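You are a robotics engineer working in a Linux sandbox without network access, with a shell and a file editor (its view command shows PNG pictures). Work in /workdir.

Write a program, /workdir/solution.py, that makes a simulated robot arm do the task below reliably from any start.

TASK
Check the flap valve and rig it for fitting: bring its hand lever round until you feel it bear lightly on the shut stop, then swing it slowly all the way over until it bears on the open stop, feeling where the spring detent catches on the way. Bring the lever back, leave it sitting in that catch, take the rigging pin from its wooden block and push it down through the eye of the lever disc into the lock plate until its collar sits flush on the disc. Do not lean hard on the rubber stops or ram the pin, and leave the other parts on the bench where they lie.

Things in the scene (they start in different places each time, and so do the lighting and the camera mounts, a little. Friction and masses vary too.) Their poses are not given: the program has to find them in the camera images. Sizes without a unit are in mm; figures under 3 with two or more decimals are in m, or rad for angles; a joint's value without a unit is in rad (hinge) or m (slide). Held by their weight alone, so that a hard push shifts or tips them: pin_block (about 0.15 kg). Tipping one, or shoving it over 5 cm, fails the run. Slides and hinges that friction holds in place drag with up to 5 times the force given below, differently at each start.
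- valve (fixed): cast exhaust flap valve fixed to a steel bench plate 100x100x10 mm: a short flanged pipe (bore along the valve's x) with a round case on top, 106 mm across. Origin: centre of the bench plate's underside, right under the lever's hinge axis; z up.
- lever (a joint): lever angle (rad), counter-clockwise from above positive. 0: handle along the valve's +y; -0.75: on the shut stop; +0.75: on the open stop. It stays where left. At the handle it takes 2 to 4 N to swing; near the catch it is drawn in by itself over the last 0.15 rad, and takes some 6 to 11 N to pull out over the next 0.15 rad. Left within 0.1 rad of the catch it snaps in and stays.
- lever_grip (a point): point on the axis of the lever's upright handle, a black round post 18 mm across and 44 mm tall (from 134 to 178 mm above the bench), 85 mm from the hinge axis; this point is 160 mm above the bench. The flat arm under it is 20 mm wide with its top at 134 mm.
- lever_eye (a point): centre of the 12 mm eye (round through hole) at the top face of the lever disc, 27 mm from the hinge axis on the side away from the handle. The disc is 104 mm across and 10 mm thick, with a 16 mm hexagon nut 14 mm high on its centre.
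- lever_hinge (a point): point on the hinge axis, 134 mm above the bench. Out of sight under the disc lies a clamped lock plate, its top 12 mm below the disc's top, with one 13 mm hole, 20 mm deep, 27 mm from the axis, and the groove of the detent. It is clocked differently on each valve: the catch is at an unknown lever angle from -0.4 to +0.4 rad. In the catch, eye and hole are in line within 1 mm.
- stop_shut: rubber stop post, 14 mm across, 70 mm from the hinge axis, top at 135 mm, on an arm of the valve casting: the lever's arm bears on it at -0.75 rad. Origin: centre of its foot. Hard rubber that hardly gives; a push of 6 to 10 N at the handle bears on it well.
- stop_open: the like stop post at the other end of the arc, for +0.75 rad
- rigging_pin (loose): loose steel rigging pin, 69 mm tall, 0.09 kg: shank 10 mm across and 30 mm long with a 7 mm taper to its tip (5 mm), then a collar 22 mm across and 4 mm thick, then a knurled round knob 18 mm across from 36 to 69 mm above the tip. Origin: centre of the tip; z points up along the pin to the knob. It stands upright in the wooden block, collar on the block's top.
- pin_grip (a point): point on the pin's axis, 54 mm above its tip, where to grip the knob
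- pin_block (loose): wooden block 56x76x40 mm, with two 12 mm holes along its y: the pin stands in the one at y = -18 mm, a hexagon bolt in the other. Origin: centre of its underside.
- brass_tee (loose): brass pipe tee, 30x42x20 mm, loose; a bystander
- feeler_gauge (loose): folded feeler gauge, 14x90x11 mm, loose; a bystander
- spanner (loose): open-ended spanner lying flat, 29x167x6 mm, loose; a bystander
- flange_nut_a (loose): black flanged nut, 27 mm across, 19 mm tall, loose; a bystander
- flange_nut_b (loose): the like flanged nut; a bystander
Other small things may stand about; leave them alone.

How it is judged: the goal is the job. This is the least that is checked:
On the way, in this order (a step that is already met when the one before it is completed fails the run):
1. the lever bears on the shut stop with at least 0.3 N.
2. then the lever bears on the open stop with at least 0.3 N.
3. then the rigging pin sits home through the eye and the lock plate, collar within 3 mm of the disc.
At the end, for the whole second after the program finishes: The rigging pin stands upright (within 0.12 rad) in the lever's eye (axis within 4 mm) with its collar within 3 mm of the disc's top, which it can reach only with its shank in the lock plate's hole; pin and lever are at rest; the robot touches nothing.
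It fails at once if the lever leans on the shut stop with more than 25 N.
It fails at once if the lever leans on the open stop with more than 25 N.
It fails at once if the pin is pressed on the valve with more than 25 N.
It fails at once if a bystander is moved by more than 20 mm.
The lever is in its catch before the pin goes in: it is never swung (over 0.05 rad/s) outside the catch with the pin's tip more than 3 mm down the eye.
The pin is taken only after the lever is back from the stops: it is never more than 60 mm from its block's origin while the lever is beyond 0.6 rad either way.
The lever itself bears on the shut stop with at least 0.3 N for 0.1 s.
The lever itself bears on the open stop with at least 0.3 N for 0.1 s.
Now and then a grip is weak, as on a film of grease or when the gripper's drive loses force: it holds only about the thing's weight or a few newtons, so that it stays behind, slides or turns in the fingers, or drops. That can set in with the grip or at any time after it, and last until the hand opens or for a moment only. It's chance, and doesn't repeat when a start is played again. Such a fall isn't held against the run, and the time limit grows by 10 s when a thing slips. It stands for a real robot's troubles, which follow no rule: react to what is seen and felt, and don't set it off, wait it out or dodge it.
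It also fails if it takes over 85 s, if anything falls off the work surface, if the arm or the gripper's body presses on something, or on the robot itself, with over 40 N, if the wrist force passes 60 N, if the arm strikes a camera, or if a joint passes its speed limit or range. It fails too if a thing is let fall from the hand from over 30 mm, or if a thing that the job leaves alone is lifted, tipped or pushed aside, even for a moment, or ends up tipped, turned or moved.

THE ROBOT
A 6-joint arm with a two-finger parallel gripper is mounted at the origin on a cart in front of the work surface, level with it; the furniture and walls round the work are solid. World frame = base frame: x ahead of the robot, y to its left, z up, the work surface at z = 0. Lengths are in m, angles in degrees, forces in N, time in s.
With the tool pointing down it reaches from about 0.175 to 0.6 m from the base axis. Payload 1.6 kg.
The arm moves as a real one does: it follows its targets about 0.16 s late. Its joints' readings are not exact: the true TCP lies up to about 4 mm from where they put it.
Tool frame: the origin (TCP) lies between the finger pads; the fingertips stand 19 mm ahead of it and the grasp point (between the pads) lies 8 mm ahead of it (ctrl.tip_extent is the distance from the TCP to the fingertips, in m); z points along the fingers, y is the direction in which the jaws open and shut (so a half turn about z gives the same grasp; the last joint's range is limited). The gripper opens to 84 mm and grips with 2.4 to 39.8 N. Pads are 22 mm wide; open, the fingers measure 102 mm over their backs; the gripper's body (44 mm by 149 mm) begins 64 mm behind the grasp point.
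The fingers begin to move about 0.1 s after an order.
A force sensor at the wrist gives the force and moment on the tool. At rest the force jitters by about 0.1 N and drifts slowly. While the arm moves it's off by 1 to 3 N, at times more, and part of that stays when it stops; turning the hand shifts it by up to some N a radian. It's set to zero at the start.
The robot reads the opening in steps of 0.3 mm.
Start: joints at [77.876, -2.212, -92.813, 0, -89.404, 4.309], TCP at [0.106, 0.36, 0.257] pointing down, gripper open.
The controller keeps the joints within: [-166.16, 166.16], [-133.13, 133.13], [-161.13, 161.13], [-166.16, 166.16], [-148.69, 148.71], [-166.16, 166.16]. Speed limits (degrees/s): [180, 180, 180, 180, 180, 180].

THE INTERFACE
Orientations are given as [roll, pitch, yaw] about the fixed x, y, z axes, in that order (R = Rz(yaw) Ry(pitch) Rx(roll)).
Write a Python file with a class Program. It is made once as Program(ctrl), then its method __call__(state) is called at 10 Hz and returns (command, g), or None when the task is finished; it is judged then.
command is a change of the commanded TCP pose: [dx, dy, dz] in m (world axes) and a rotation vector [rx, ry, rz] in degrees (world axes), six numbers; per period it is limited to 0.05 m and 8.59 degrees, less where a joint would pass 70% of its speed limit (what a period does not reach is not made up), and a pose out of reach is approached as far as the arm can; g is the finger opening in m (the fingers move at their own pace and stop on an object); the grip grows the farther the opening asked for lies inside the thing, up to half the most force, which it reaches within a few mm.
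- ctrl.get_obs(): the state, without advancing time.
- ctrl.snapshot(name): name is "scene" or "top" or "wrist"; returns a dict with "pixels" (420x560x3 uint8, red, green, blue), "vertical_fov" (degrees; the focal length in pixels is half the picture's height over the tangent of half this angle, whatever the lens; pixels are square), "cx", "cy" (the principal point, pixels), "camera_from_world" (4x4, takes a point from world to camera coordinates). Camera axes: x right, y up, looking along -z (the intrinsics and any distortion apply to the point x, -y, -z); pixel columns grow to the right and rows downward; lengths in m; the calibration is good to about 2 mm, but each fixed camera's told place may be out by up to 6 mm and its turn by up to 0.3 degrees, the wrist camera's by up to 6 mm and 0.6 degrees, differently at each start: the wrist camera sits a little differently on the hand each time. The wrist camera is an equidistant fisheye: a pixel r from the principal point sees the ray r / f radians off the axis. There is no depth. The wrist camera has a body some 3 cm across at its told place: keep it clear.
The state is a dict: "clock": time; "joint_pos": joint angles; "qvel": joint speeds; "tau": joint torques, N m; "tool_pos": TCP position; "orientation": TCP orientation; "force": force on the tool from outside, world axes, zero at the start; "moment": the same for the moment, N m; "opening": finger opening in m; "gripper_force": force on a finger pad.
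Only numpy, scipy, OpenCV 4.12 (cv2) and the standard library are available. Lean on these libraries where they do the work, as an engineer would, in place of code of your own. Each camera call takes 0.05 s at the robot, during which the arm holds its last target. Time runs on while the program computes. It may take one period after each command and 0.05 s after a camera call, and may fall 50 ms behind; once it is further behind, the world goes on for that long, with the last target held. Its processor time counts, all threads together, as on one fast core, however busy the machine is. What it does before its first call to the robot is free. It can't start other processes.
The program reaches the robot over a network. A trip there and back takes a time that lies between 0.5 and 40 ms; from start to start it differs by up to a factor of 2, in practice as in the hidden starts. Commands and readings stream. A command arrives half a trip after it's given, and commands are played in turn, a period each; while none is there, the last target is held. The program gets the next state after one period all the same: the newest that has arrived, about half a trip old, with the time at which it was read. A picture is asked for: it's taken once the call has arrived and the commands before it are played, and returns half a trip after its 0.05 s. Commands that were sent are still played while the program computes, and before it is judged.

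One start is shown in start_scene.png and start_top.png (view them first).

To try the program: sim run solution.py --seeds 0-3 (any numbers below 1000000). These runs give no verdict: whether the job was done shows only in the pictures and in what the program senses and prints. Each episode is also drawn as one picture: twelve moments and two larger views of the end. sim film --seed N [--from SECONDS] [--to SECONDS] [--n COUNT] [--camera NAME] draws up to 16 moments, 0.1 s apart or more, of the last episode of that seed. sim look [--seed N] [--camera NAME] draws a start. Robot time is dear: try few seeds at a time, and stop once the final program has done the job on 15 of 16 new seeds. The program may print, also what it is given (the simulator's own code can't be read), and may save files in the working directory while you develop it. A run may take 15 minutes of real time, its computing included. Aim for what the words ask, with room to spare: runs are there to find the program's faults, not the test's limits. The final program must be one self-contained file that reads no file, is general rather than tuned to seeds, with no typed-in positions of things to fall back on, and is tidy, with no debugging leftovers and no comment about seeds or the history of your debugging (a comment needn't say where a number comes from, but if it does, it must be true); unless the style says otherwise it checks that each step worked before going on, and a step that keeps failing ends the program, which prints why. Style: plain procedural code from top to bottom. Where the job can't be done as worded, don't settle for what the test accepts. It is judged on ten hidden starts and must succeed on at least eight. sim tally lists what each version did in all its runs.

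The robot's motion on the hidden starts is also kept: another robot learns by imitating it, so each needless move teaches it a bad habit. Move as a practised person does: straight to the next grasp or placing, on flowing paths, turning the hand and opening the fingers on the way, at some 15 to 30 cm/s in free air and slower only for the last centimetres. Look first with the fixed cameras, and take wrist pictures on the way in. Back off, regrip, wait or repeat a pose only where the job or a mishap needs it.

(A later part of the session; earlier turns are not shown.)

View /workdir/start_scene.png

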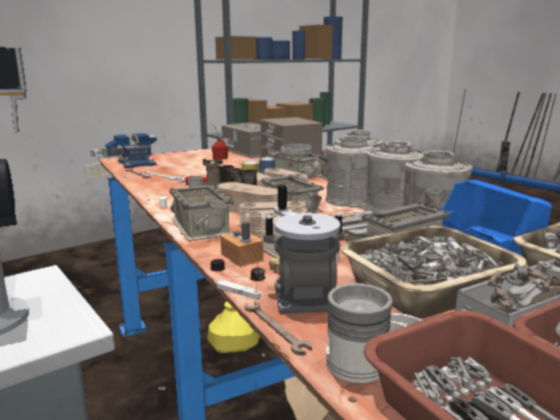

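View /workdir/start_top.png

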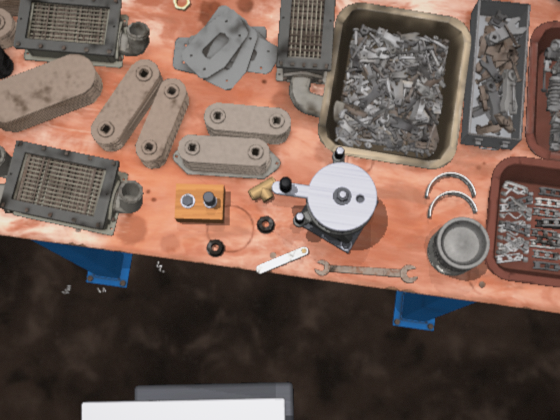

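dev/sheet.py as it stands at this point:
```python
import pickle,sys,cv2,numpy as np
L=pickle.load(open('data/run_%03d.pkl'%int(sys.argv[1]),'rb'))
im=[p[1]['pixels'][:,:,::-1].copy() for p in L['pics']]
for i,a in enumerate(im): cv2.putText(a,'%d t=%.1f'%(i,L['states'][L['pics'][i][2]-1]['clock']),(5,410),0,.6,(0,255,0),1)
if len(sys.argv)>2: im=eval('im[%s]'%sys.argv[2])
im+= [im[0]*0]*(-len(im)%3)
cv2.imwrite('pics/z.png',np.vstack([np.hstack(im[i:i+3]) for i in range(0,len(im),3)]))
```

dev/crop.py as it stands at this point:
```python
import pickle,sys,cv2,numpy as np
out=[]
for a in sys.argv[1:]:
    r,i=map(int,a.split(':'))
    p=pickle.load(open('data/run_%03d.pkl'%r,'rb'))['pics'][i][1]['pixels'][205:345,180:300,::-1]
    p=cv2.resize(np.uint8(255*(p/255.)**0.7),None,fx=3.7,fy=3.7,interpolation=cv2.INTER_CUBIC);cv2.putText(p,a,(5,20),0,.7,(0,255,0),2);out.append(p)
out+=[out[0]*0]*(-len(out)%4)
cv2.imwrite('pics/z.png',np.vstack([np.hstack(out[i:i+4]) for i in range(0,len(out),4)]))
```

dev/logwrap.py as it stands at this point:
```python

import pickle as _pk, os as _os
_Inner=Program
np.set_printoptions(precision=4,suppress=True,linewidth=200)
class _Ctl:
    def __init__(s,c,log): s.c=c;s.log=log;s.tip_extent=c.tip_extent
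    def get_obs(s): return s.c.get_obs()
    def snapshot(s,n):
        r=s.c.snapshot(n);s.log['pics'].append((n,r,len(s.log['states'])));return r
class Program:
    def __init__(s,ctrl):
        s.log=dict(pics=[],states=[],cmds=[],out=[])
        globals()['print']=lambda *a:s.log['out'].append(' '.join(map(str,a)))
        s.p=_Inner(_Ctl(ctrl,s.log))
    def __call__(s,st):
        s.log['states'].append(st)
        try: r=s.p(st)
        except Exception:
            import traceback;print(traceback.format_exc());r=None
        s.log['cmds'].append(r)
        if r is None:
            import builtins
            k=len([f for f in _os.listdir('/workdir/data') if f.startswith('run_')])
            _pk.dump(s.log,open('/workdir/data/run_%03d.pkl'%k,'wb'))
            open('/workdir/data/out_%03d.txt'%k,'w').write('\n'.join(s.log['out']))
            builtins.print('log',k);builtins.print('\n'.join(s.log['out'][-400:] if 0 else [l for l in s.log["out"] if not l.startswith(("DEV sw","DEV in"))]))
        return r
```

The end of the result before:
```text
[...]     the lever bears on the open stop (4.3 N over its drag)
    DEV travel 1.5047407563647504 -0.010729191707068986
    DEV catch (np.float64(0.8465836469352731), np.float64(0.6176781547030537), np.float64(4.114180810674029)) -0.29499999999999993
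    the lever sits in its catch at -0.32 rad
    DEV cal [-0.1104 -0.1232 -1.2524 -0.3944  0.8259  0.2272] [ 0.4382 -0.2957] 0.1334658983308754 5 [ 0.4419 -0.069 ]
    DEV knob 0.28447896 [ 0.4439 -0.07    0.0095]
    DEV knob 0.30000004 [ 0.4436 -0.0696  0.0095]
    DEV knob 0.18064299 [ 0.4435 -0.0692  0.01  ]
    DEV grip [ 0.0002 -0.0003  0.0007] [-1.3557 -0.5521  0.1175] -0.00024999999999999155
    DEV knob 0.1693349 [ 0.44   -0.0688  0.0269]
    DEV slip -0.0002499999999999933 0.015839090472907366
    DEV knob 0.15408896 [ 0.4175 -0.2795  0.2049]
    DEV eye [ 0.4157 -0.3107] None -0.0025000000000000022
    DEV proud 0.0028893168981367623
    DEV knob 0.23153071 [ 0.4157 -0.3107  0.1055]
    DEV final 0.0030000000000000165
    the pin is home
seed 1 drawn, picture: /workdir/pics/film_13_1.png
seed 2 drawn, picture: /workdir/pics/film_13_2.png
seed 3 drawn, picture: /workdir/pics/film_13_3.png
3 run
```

```bash
cd /workdir; python3 - <<'E'
import pickle
for k in (1,2,3):
    L=pickle.load(open('data/run_%03d.pkl'%k,'rb'));print(k,[(i,p[0],round(L['states'][p[2]-1]['clock'],1)) for i,p in enumerate(L['pics'])])
L=pickle.load(open('data/run_003.pkl','rb'))
import numpy as np;np.set_printoptions(precision=4,suppress=True)
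for s in L['states'][-40:]:print(round(s['clock'],2),s['tool_pos'],s['force'].round(1),s['opening'],round(s['gripper_force'],1))
E
grep "DEV in" data/out_002.txt; python3 dev/crop.py 1:7 1:8 1:9 1:10 2:7 2:8 2:9 2:10 3:9 3:10 3:11 3:13
cat > dev/plot.py <<'E'
import sys,numpy as np,cv2
out=[]
for k in sys.argv[1:]:
    T=open('data/out_%03d.txt'%int(k)).read().split('\n')
    d=np.array([[float(l.split()[i]) for i in (2,4,6,8)] for l in T if l.startswith('DEV sw')])
    im=np.full((330,800,3),255,np.uint8);m=np.median(d[:,3])
    P=lambda a,f:(int(400+a*480),int(165-(f-m+3)*11))
    for a in np.arange(-.8,.81,.1): cv2.line(im,P(a,-99),P(a,99),(220,220,220) if abs(a)>.01 else (99,99,99))
    for f in range(-30,30,2): cv2.line(im,P(-1,f),P(1,f),(220,220,220))
    for p,q in zip(d,d[1:]): cv2.line(im,P(p[2],p[3]),P(q[2],q[3]),(0,0,255) if q[1]>p[1] else (255,0,0),1,16);cv2.circle(im,P(q[2],q[3]),2,(0,0,0),-1)
    for l in T:
        if 'sits in' in l: a=float(l.split()[-2]);cv2.line(im,P(a,-99),P(a,99),(0,160,0),2)
    cv2.putText(im,k,(5,20),0,.7,0,2);out.append(im)
out+=[out[0]*0]*(len(out)%2)
cv2.imwrite('pics/p.png',np.vstack([np.hstack(out[i:i+2]) for i in range(0,len(out),2)]))
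E
python3 dev/plot.py 1 2 3
```

View /workdir/pics/z.png

View /workdir/pics/p.png

```text
1 [(0, 'top', 0.0), (1, 'wrist', 2.9), (2, 'wrist', 5.1), (3, 'wrist', 5.7), (4, 'wrist', 12.3), (5, 'wrist', 16.4), (6, 'wrist', 17.4), (7, 'wrist', 18.7), (8, 'wrist', 19.2), (9, 'wrist', 20.7), (10, 'wrist', 25.0)]
2 [(0, 'top', 0.0), (1, 'wrist', 3.1), (2, 'wrist', 5.3), (3, 'wrist', 6.0), (4, 'wrist', 13.0), (5, 'wrist', 17.6), (6, 'wrist', 18.9), (7, 'wrist', 20.2), (8, 'wrist', 20.7), (9, 'wrist', 22.3), (10, 'wrist', 26.4)]
3 [(0, 'top', 0.0), (1, 'wrist', 2.9), (2, 'wrist', 5.2), (3, 'wrist', 6.0), (4, 'wrist', 6.6), (5, 'wrist', 7.1), (6, 'wrist', 13.3), (7, 'wrist', 17.4), (8, 'wrist', 18.5), (9, 'wrist', 19.8), (10, 'wrist', 20.4), (11, 'wrist', 22.0), (12, 'top', 22.0), (13, 'wrist', 22.4)]
18.14 [ 0.4661 -0.1335  0.2113] [-0.8  1.7 -0.1] 0.04389 0.0
18.24 [ 0.4563 -0.1079  0.2054] [-0.4  1.5  0.4] 0.04389 0.0
18.34 [ 0.4493 -0.091   0.1966] [-0.5  0.2  0.2] 0.04389 0.0
18.44 [ 0.445  -0.0796  0.1842] [-1.1  2.6  0.9] 0.04389 0.0
18.54 [ 0.4427 -0.0751  0.1692] [-1.5  2.2 -1. ] 0.04389 0.0
18.71 [ 0.4425 -0.0735  0.1498] [-1.1  1.6  0.7] 0.04389 0.0
18.81 [ 0.4419 -0.0735  0.1361] [-0.8  1.4  0.1] 0.04389 0.0
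18.91 [ 0.4417 -0.0735  0.123 ] [-0.6  1.1 -0.4] 0.04389 0.0
19.01 [ 0.4419 -0.0736  0.1107] [-1.2  1.3 -0.4] 0.04389 0.0
19.11 [ 0.4413 -0.0735  0.0979] [-0.5  0.9  0.3] 0.04389 0.0
19.21 [ 0.4408 -0.0735  0.0872] [-1.5  1.2  0.2] 0.04389 0.0
19.31 [ 0.4404 -0.0737  0.0794] [-1.2  1.1 -0.1] 0.04389 0.0
19.41 [ 0.4401 -0.0743  0.0746] [-1.4  1.2 -0.6] 0.04389 0.0
19.51 [ 0.44   -0.0749  0.0725] [-1.2  1.2 -0.1] 0.039044999999999996 0.0
19.61 [ 0.44   -0.0752  0.0718] [-1.4  1.1  0. ] 0.02907 0.0
19.71 [ 0.4398 -0.0753  0.0715] [-2.   1.6  0.4] 0.01824 0.0
19.81 [ 0.4399 -0.0754  0.0715] [-1.4  1.4  0.2] 0.017384999999999998 19.9
19.98 [ 0.4399 -0.0754  0.0715] [-1.5  1.1  0.6] 0.017384999999999998 19.9
20.07 [ 0.4399 -0.0754  0.0715] [-1.   1.2 -0. ] 0.017384999999999998 19.9
20.18 [ 0.4381 -0.0752  0.0716] [-0.3  1.4 -1.1] 0.017384999999999998 19.9
20.27 [ 0.435  -0.0749  0.0761] [-1.3  1.4 -1.7] 0.017384999999999998 19.9
20.38 [ 0.4368 -0.0751  0.0867] [-0.9  1.1 -1.5] 0.017384999999999998 19.9
20.54 [ 0.4395 -0.0754  0.1021] [-1.   1.3 -1.2] 0.017384999999999998 19.9
20.64 [ 0.4396 -0.0754  0.1071] [-1.3  1.5 -0.7] 0.017384999999999998 19.9
20.74 [ 0.4398 -0.0754  0.1095] [-1.4  1.2 -0.4] 0.017384999999999998 19.9
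20.84 [ 0.4397 -0.0755  0.1093] [-2.7  1.1 -0.8] 0.017384999999999998 19.9
20.94 [ 0.4448 -0.0763  0.1075] [-1.3  0.7  0.5] 0.017384999999999998 19.9
21.04 [ 0.4445 -0.0764  0.1009] [-2.4  3.  14.5] 0.017384999999999998 19.9
21.14 [ 0.4475 -0.0767  0.1003] [-6.   2.6 23.9] 0.017384999999999998 20.0
21.24 [ 0.4525 -0.0763  0.0994] [-4.5  5.7 22.2] 0.017669999999999998 20.0
21.34 [ 0.4556 -0.0767  0.0988] [-3.   5.1 23.8] 0.017669999999999998 19.9
21.44 [ 0.4471 -0.0773  0.0889] [-1.2  1.8 -4.2] 0.0228 0.0
21.54 [ 0.4506 -0.0809  0.0964] [-1.5 -0.5  0.6] 0.032775 0.0
21.64 [ 0.4506 -0.0785  0.0983] [-1.5  1.3 -0. ] 0.041895 0.0
21.74 [ 0.4515 -0.0776  0.0991] [-1.3  1.3  0. ] 0.043605 0.0
21.84 [ 0.4518 -0.0777  0.0994] [-1.1  0.7 -0.1] 0.04389 0.0
21.94 [ 0.4521 -0.0772  0.0996] [-1.3  0.9  0.1] 0.04389 0.0
22.04 [ 0.4523 -0.0769  0.0997] [-1.3  1.  -0.3] 0.04389 0.0
22.28 [ 0.4522 -0.0766  0.0998] [-1.4  1.   0.3] 0.04389 0.0
22.38 [ 0.4503 -0.0764  0.1005] [-0.8  0.9 -0.3] 0.04389 0.0
DEV in 0.03320000000000001 0.03841996479334259 [-1.0851 -0.6538 -0.4969]
DEV in 0.03140000000000001 0.0355917351751783 [-0.9761 -0.5925 -1.1593]
DEV in 0.029600000000000015 0.03342564688141425 [-1.0064 -0.7197 -1.0494]
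DEV in 0.02780000000000002 0.031460641410556905 [-1.2125 -0.3278 -1.1859]
DEV in 0.026000000000000023 0.029571475924430074 [-1.2256 -0.8575 -1.3431]
DEV in 0.024200000000000027 0.027747089845160694 [-1.0535 -0.5714 -1.0083]
DEV in 0.02240000000000003 0.026011496036650567 [-1.1142 -0.3769 -0.9942]
DEV in 0.020600000000000035 0.023997229667357456 [-1.1469 -0.1826 -0.9549]
DEV in 0.01880000000000004 0.022207398343437934 [-1.0472 -0.6946 -1.0332]
DEV in 0.017000000000000043 0.020447155217232005 [-0.7312 -0.0851 -1.0537]
DEV in 0.015200000000000047 0.018630748982863737 [-1.1976 -0.3174 -1.1924]
DEV in 0.01340000000000005 0.01683913705997575 [-0.8198 -0.4252 -1.0395]
DEV in 0.011600000000000055 0.015026618782848111 [-1.0909 -0.0867 -1.0086]
DEV in 0.009800000000000059 0.01323621260101629 [-1.2011 -0.5062 -0.8067]
DEV in 0.008000000000000063 0.011427952633143362 [-1.0821 -0.4238 -0.9148]
DEV in 0.006200000000000067 0.009633237711420578 [-0.9285 -0.7548 -0.9394]
DEV in 0.0044000000000000705 0.007829248759324031 [-1.2305 -0.4156 -0.9089]
DEV in 0.0026000000000000745 0.006030303644200513 [-1.2455 -0.2714 -0.947 ]
DEV in 0.0008000000000000784 0.004271048227430685 [-0.9498  0.2652 -1.2624]
DEV in 8.326672684688674e-17 0.0029994238475402057 [-0.8628  0.273   0.9276]
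DEV in -0.0007999999999999119 0.002962038585515664 [-0.3915  0.4598  3.5202]
```

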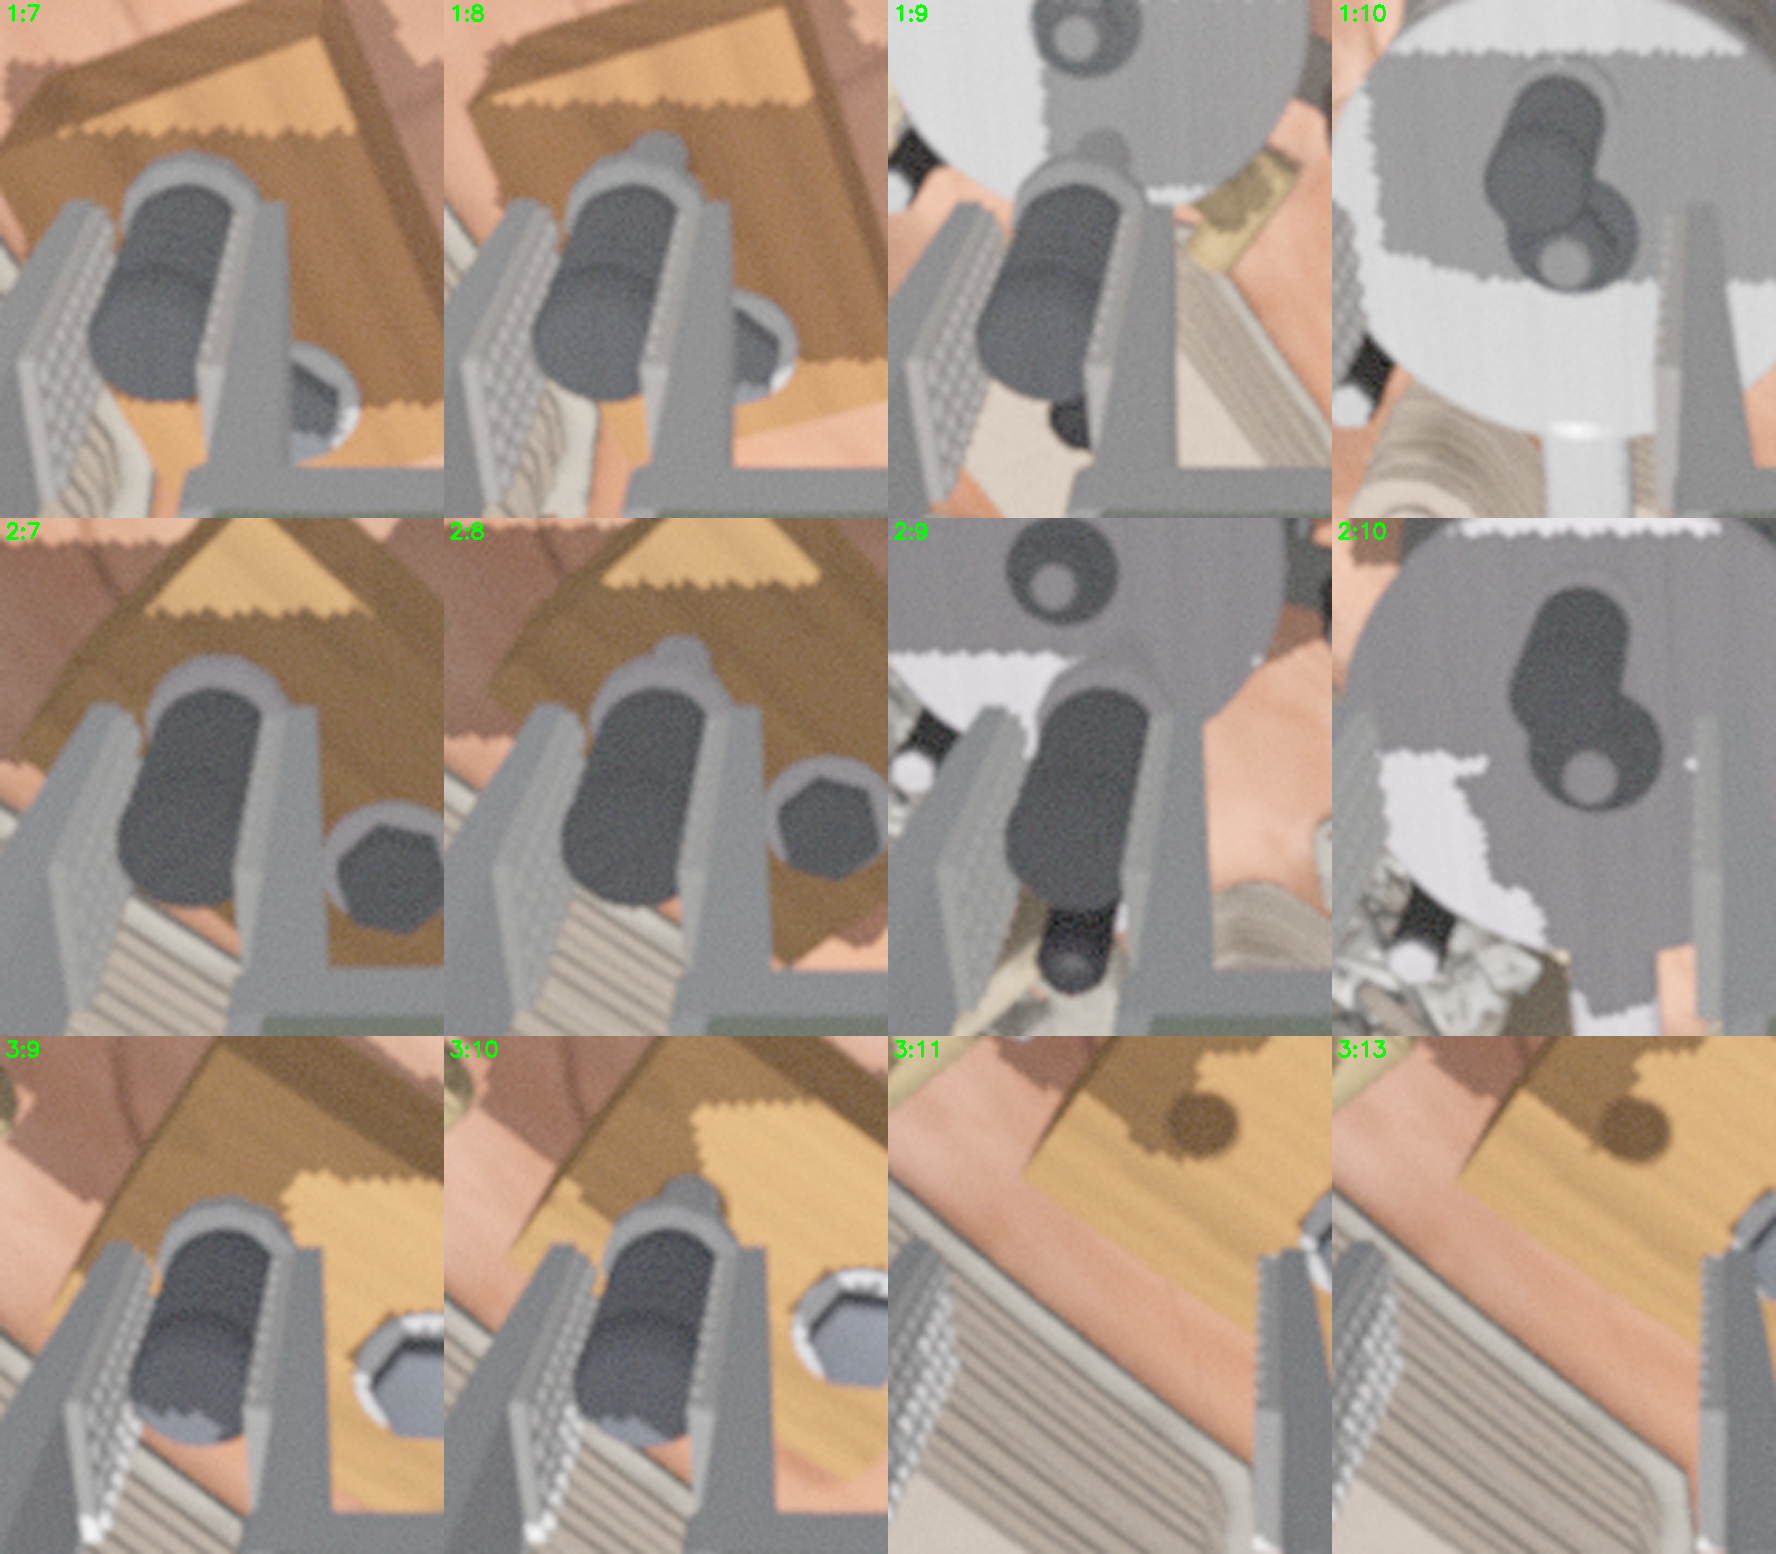

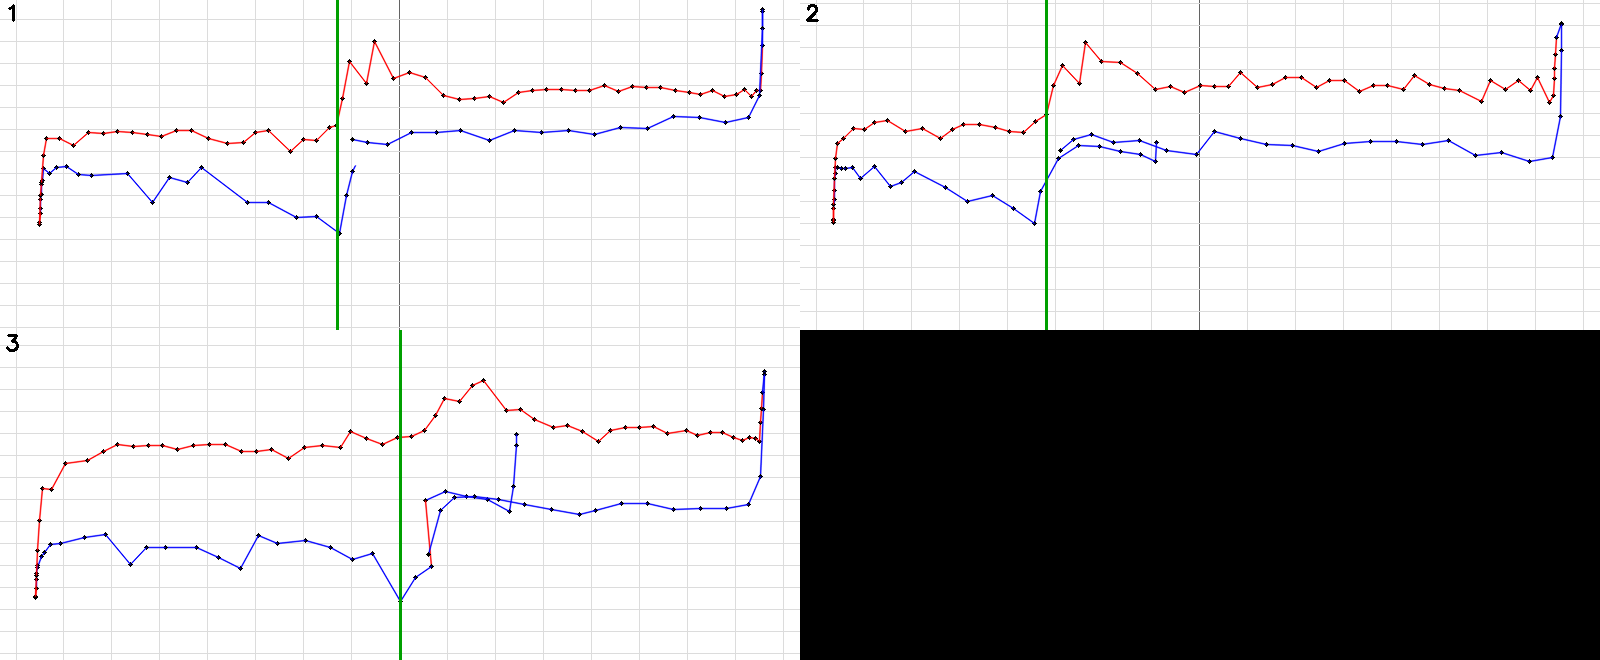

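```bash
cd /workdir; grep -B14 "sits in" data/out_003.txt; python3 - <<'E'
import pickle
import numpy as np;np.set_printoptions(precision=1,suppress=True,linewidth=200)
L=pickle.load(open('data/run_003.pkl','rb'))
p=np.array([.106,.36,.257]);
for s,c in zip(L['states'],L['cmds']):
    if 16.3<s['clock']<17.8: print(round(s['clock'],2),p*1e3,(s['tool_pos']-p)*1e3,s['force'],round(s['opening']*1e3,1))
    if c is not None:p=p+c[0][:3]
L=pickle.load(open('data/run_001.pkl','rb'))
p=np.array([.106,.36,.257]);
for s,c in zip(L['states'],L['cmds']):
    if 18.5<s['clock']: print(round(s['clock'],2),p*1e3,(s['tool_pos']-p)*1e3,s['orientation'],s['force'],round(s['opening']*1e3,1))
    if c is not None:p=p+c[0][:3]
E
python3 dev/sheet.py 3 5:11
```

View /workdir/pics/z.png

```text
DEV sw 15.38 cmd 0.535 a 0.681 drag -2.8 fr 1.7 fz 0.8 op 17.4 gf 19.9
DEV sw 15.47 cmd 0.480 a 0.625 drag -2.8 fr 1.1 fz 1.1 op 17.4 gf 19.9
DEV sw 15.57 cmd 0.425 a 0.570 drag -2.9 fr 1.8 fz 0.8 op 17.4 gf 19.9
DEV sw 15.68 cmd 0.370 a 0.516 drag -2.4 fr 2.3 fz 0.3 op 17.4 gf 19.9
DEV sw 15.78 cmd 0.315 a 0.461 drag -2.4 fr 1.3 fz 0.3 op 17.4 gf 19.9
DEV sw 15.88 cmd 0.260 a 0.408 drag -3.0 fr -0.0 fz 0.5 op 17.4 gf 19.9
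DEV sw 15.97 cmd 0.205 a 0.373 drag -3.4 fr -0.8 fz 0.4 op 17.4 gf 19.9
DEV sw 16.07 cmd 0.150 a 0.315 drag -2.9 fr 0.7 fz -0.3 op 17.4 gf 19.9
DEV sw 16.18 cmd 0.095 a 0.259 drag -2.5 fr -0.5 fz -0.5 op 17.4 gf 19.9
DEV sw 16.27 cmd 0.046 a 0.206 drag -2.0 fr -0.6 fz -0.2 op 17.4 gf 19.9
DEV sw 16.38 cmd 0.011 a 0.156 drag -1.7 fr -0.1 fz -0.2 op 17.4 gf 19.9
DEV sw 16.48 cmd -0.012 a 0.114 drag -1.8 fr -0.2 fz -0.7 op 17.4 gf 19.9
DEV sw 16.57 cmd -0.024 a 0.085 drag -3.0 fr -0.2 fz 0.0 op 17.4 gf 19.9
DEV sw 16.68 cmd -0.034 a 0.059 drag -7.0 fr -0.8 fz 1.5 op 17.4 gf 19.9
the lever sits in its catch at +0.00 rad
16.38 [ 508.1 -235.9  166.7] [-7.4 10.5  0.8] [-1.4  1.1 -0.2] 17.4
16.48 [ 509.3 -237.4  166.7] [-5.9  9.5  0.8] [-1.4  1.1 -0.7] 17.4
16.57 [ 510.  -238.3  166.7] [-4.8  8.5  0.8] [-2.2  2.   0. ] 17.4
16.68 [ 510.5 -239.   166.7] [-3.8  7.5  0.8] [-5.3  4.7  1.5] 17.4
16.77 [ 506.7 -231.5  167.4] [ 1.5 -1.7  0. ] [-3.5  4.2  1. ] 17.4
16.88 [ 506.7 -231.5  167.4] [ 2.5 -3.8 -0.1] [-1.4  0.7  1.1] 22.5
16.98 [ 506.7 -231.5  167.4] [ 2.  -4.7 -1.4] [-1.2  0.9 -0.3] 32.5
17.07 [ 506.5 -231.7  170.8] [-0.3 -3.6 -4.3] [-0.9  1.4 -0. ] 41.6
17.18 [ 506.2 -232.   177.6] [-0.4 -3.2 -9.1] [-1.5  0.8  0. ] 43.6
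17.27 [ 505.6 -232.5  187.8] [ -2.3  -1.3 -16.7] [-1.2  1.3 -0.5] 43.9
17.38 [ 504.9 -233.1  201.4] [ -1.4  -0.2 -21.3] [-1.2  2.3 -0.1] 43.9
17.54 [ 501.7 -227.   210.6] [  2.9  -6.6 -12.7] [-0.9  1.3  0.3] 43.9
17.64 [ 495.9 -214.1  215.4] [  7.2 -17.9 -10.3] [-1.5  0.8 -0.1] 43.9
17.74 [ 487.7 -194.4  215.8] [ 13.1 -29.3  -0.7] [-1.1 -0.4  0.2] 43.9
18.56 [452.8 -56.4  71.1] [ 0.2 -0.1  0.7] [-180.     0.  -124.2] [-2.5  4.2 -0.1] 18.2
18.66 [452.8 -56.4  71.1] [ 0.2 -0.1  0.7] [-180.     0.  -124.2] [-2.3  4.7  0.4] 17.4
18.82 [452.8 -56.4  73.6] [ 0.3 -0.1 -1.8] [-180.     0.  -124.2] [-2.3  4.5  0.4] 17.4
18.93 [452.8 -56.4  78.6] [ 0.2 -0.2 -6.8] [-180.     0.  -124.2] [-2.1  4.6  0. ] 17.4
19.02 [452.8 -56.4  86.1] [ -1.5  -0.  -14.2] [ 179.7   -0.1 -124.2] [-1.6  4.6 -0.8] 17.4
19.12 [452.8 -56.4  96.1] [ -4.6   0.1 -19.8] [ 179.2   -0.5 -124.2] [-3.   3.7 -2.1] 17.4
19.23 [452.8 -56.4 106.1] [ -2.9  -0.  -19.2] [ 179.4   -0.3 -124.2] [-2.   4.2 -0.9] 17.4
19.39 [452.6 -58.2 119.6] [  0.    1.5 -16.9] [ 179.9   -0.  -124.1] [-1.9  3.8 -1.3] 17.4
19.49 [452.2 -61.6 136.6] [  0.4   4.9 -24.1] [ 179.9   -0.  -124.1] [-2.5  4.7 -1.2] 17.4
19.59 [451.6 -66.7 157.1] [  1.1   8.1 -30.2] [ 179.9   -0.  -124.1] [-2.5  4.1 -1.3] 17.4
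19.69 [450.7 -73.5 181. ] [  1.6  11.2 -36.3] [ 179.9   -0.  -124. ] [-2.8  4.2 -0.8] 17.4
19.79 [449.9 -80.3 205. ] [  2.1  12.4 -38.9] [ 180.   -0. -124.] [-1.4  3.7 -1.1] 17.4
19.89 [449.  -87.2 229. ] [  2.4  12.8 -39.6] [ 180.   -0. -124.] [-2.4  5.3 -0.9] 17.4
19.99 [447.6 -99.1 247. ] [  3.3  17.8 -34.1] [-180.    0. -124.] [-2.8  4.5 -0.7] 17.4
20.09 [ 445.5 -116.2  259. ] [  4.3  25.2 -25.4] [-179.9    0.  -124. ] [-2.7  5.4 -0.9] 17.4
20.19 [ 442.7 -138.4  265. ] [  5.1  33.5 -15. ] [-179.8    0.1 -124. ] [-2.8  5.7 -0.1] 17.4
20.29 [ 439.3 -165.7  265. ] [ 5.7 42.1 -2. ] [-179.6    0.2 -124. ] [-2.2  5.5 -0.2] 17.4
20.39 [ 436. -193.  265.] [ 5.8 46.   2.8] [-179.6    0.2 -124. ] [-2.3  4.1 -0.3] 17.4
20.49 [ 432.6 -220.3  265. ] [ 6.  47.3  4.3] [-179.6    0.1 -124. ] [-2.1  4.8 -1.3] 17.4
20.59 [ 430.1 -240.8  261.9] [ 5.3 41.1  7.8] [-179.6    0.1 -124.1] [-2.6  3.4 -0.8] 17.4
20.69 [ 428.4 -254.4  255.6] [ 3.  29.5 12.5] [-179.6    0.1 -124.3] [-2.2  4.3 -0.2] 17.4
20.86 [ 427.5 -261.2  246.9] [-0.1 11.2 14.4] [-179.7   -0.  -124.4] [-2.4  4.  -0.6] 17.4
20.96 [ 427.4 -261.   235.6] [ 0.2  3.7 19.8] [-179.7   -0.  -124.4] [-3.2  4.4 -1.5] 17.4
21.06 [ 427.4 -260.9  224.9] [ 3.1 -1.  22.4] [-179.1    0.  -124.3] [-2.3  3.9 -0.2] 17.4
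21.16 [ 427.2 -260.6  214.9] [ 1.5 -0.8 20. ] [-179.7    0.  -124.2] [-2.2  4.7 -1.3] 17.4
21.26 [ 427.1 -260.4  207.4] [ 0.5 -0.4 16.2] [-180.    -0.  -124.2] [-2.5  4.8 -1.2] 17.4
21.36 [ 427.1 -260.3  202.3] [ 0.4 -0.4 11.9] [ 180.    -0.  -124.2] [-2.3  4.4 -1.2] 17.4
21.46 [ 427.1 -260.3  199.8] [ 0.2 -0.4  7.6] [ 180.     0.  -124.2] [-2.6  4.7 -0.7] 17.4
21.56 [ 427.1 -260.3  198. ] [ 0.2 -0.3  5.1] [ 180.     0.  -124.2] [-2.4  4.3 -0.8] 17.4
21.66 [ 427.1 -260.3  196.2] [ 0.1 -0.4  4.1] [-180.     0.  -124.2] [-2.4  4.7 -0.6] 17.4
21.76 [ 427.1 -260.3  194.4] [ 0.1 -0.4  3.8] [-180.     0.  -124.2] [-2.4  4.6 -0.5] 17.4
21.86 [ 427.1 -260.3  192.6] [ 0.1 -0.3  3.6] [-180.     0.  -124.2] [-2.5  4.7 -0.3] 17.4
21.96 [ 427.1 -260.3  190.8] [ 0.1 -0.3  3.6] [-180.     0.  -124.2] [-2.4  4.5 -0.8] 17.4
22.06 [ 427.1 -260.3  189. ] [ 0.1 -0.3  3.5] [-180.     0.  -124.2] [-2.4  4.4 -0.9] 17.4
22.16 [ 427.1 -260.3  187.2] [ 0.1 -0.3  3.5] [-180.    -0.  -124.2] [-2.2  4.6 -0.8] 17.4
22.26 [ 427.1 -260.3  185.4] [ 0.2 -0.3  3.5] [-180.     0.  -124.2] [-1.9  4.9 -0.6] 17.4
22.36 [ 427.1 -260.3  183.6] [ 0.3 -0.1  3.5] [-180.     0.  -124.1] [-2.2  4.5 -0.5] 17.4
22.46 [ 427.1 -260.3  181.8] [ 0.3 -0.1  3.5] [-180.     0.  -124.1] [-1.9  4.4 -0.6] 17.4
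22.56 [ 427.1 -260.3  180. ] [ 0.3 -0.1  3.5] [-180.     0.  -124.1] [-1.8  4.5 -0.4] 17.4
22.66 [ 427.1 -260.3  178.2] [ 0.3 -0.1  3.5] [-180.     0.  -124.1] [-2.1  4.5 -0.4] 17.4
22.76 [ 427.1 -260.3  176.4] [ 0.3 -0.1  3.4] [-180.     0.  -124.1] [-2.1  4.4 -0.3] 17.4
22.86 [ 427.1 -260.3  174.6] [ 0.3 -0.1  3.4] [ 180.     0.  -124.1] [-1.9  4.9 -0.3] 17.4
22.96 [ 427.1 -260.3  172.8] [ 0.2 -0.1  3.4] [ 180.     0.  -124.1] [-2.2  4.9 -0.3] 17.4
23.06 [ 427.1 -260.3  171. ] [ 0.2 -0.1  3.4] [ 180.     0.  -124.1] [-2.3  4.8 -0.7] 17.4
23.16 [ 427.1 -260.3  169.2] [ 0.2 -0.1  3.4] [ 180.     0.  -124.1] [-2.   4.4 -0.6] 17.4
23.26 [ 427.1 -260.3  167.4] [ 0.2 -0.1  3.4] [ 180.     0.  -124.1] [-2.   4.7 -0.8] 17.4
23.36 [ 427.1 -260.3  165.6] [ 0.2 -0.1  3.4] [ 180.     0.  -124.1] [-2.4  4.8 -0.5] 17.4
23.46 [ 427.1 -260.3  164.8] [ 0.2 -0.1  2.5] [ 180.     0.  -124.1] [-2.3  4.8 -0.7] 17.4
23.56 [ 427.1 -260.3  164. ] [ 0.2 -0.1  2. ] [ 180.     0.  -124.1] [-2.4  4.8 -0.7] 17.4
23.66 [ 427.1 -260.3  163.2] [ 0.3 -0.2  2.4] [-180.     0.  -124.1] [-2.5  4.5  1.2] 17.4
23.76 [ 427.1 -260.3  162.4] [ 0.5 -0.3  3.1] [-179.9    0.  -124.1] [-2.9  5.2  3.4] 17.4
23.86 [ 427.1 -260.3  162.4] [ 0.7 -0.3  3.1] [-179.8   -0.  -124.1] [-3.6  5.4  5.5] 17.4
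23.96 [ 427.1 -260.3  162.4] [ 0.8 -0.4  3.1] [-179.8   -0.  -124.1] [-3.4  5.5  6.4] 17.4
24.06 [ 427.8 -260.6  165.5] [ 0.  0. -0.] [-179.8   -0.  -124.1] [-3.7  5.7  6.7] 17.4
24.16 [ 427.8 -260.6  165.5] [ 0.4 -0.  -2.5] [-179.9    0.  -124.1] [-2.4  4.5 -0.8] 22.5
24.26 [ 427.8 -260.6  165.5] [-0.6  0.4 -2.4] [ 179.9   -0.  -124.1] [-2.1  4.4  0.4] 32.5
24.36 [ 427.8 -260.6  169.2] [-1.3  0.8 -5.9] [ 179.7   -0.  -124.1] [-2.3  4.3  0. ] 41.9
24.46 [ 427.7 -260.5  176.6] [ -1.4   0.4 -11.2] [ 179.6   -0.1 -124.2] [-2.3  4.3  0.1] 43.6
24.56 [ 427.5 -260.5  187.8] [ -0.9  -0.  -17.8] [ 179.5   -0.1 -124.2] [-2.7  4.5 -0.4] 43.9
24.66 [ 427.3 -260.4  202.6] [ -0.5  -0.3 -24.9] [ 179.4   -0.1 -124.2] [-2.5  4.8 -1.2] 43.9
24.76 [ 427.2 -260.3  213.7] [  0.2  -0.7 -22.4] [ 179.7   -0.1 -124.2] [-1.4  5.1 -0.9] 43.9
24.86 [ 427.1 -260.3  221.1] [  0.5  -0.8 -16.8] [ 179.8   -0.  -124.2] [-2.   4.5  0.4] 43.9
24.96 [ 427.1 -260.3  224.8] [  0.4  -0.8 -10.3] [ 179.9   -0.  -124.2] [-2.   4.4 -0.1] 43.9
```

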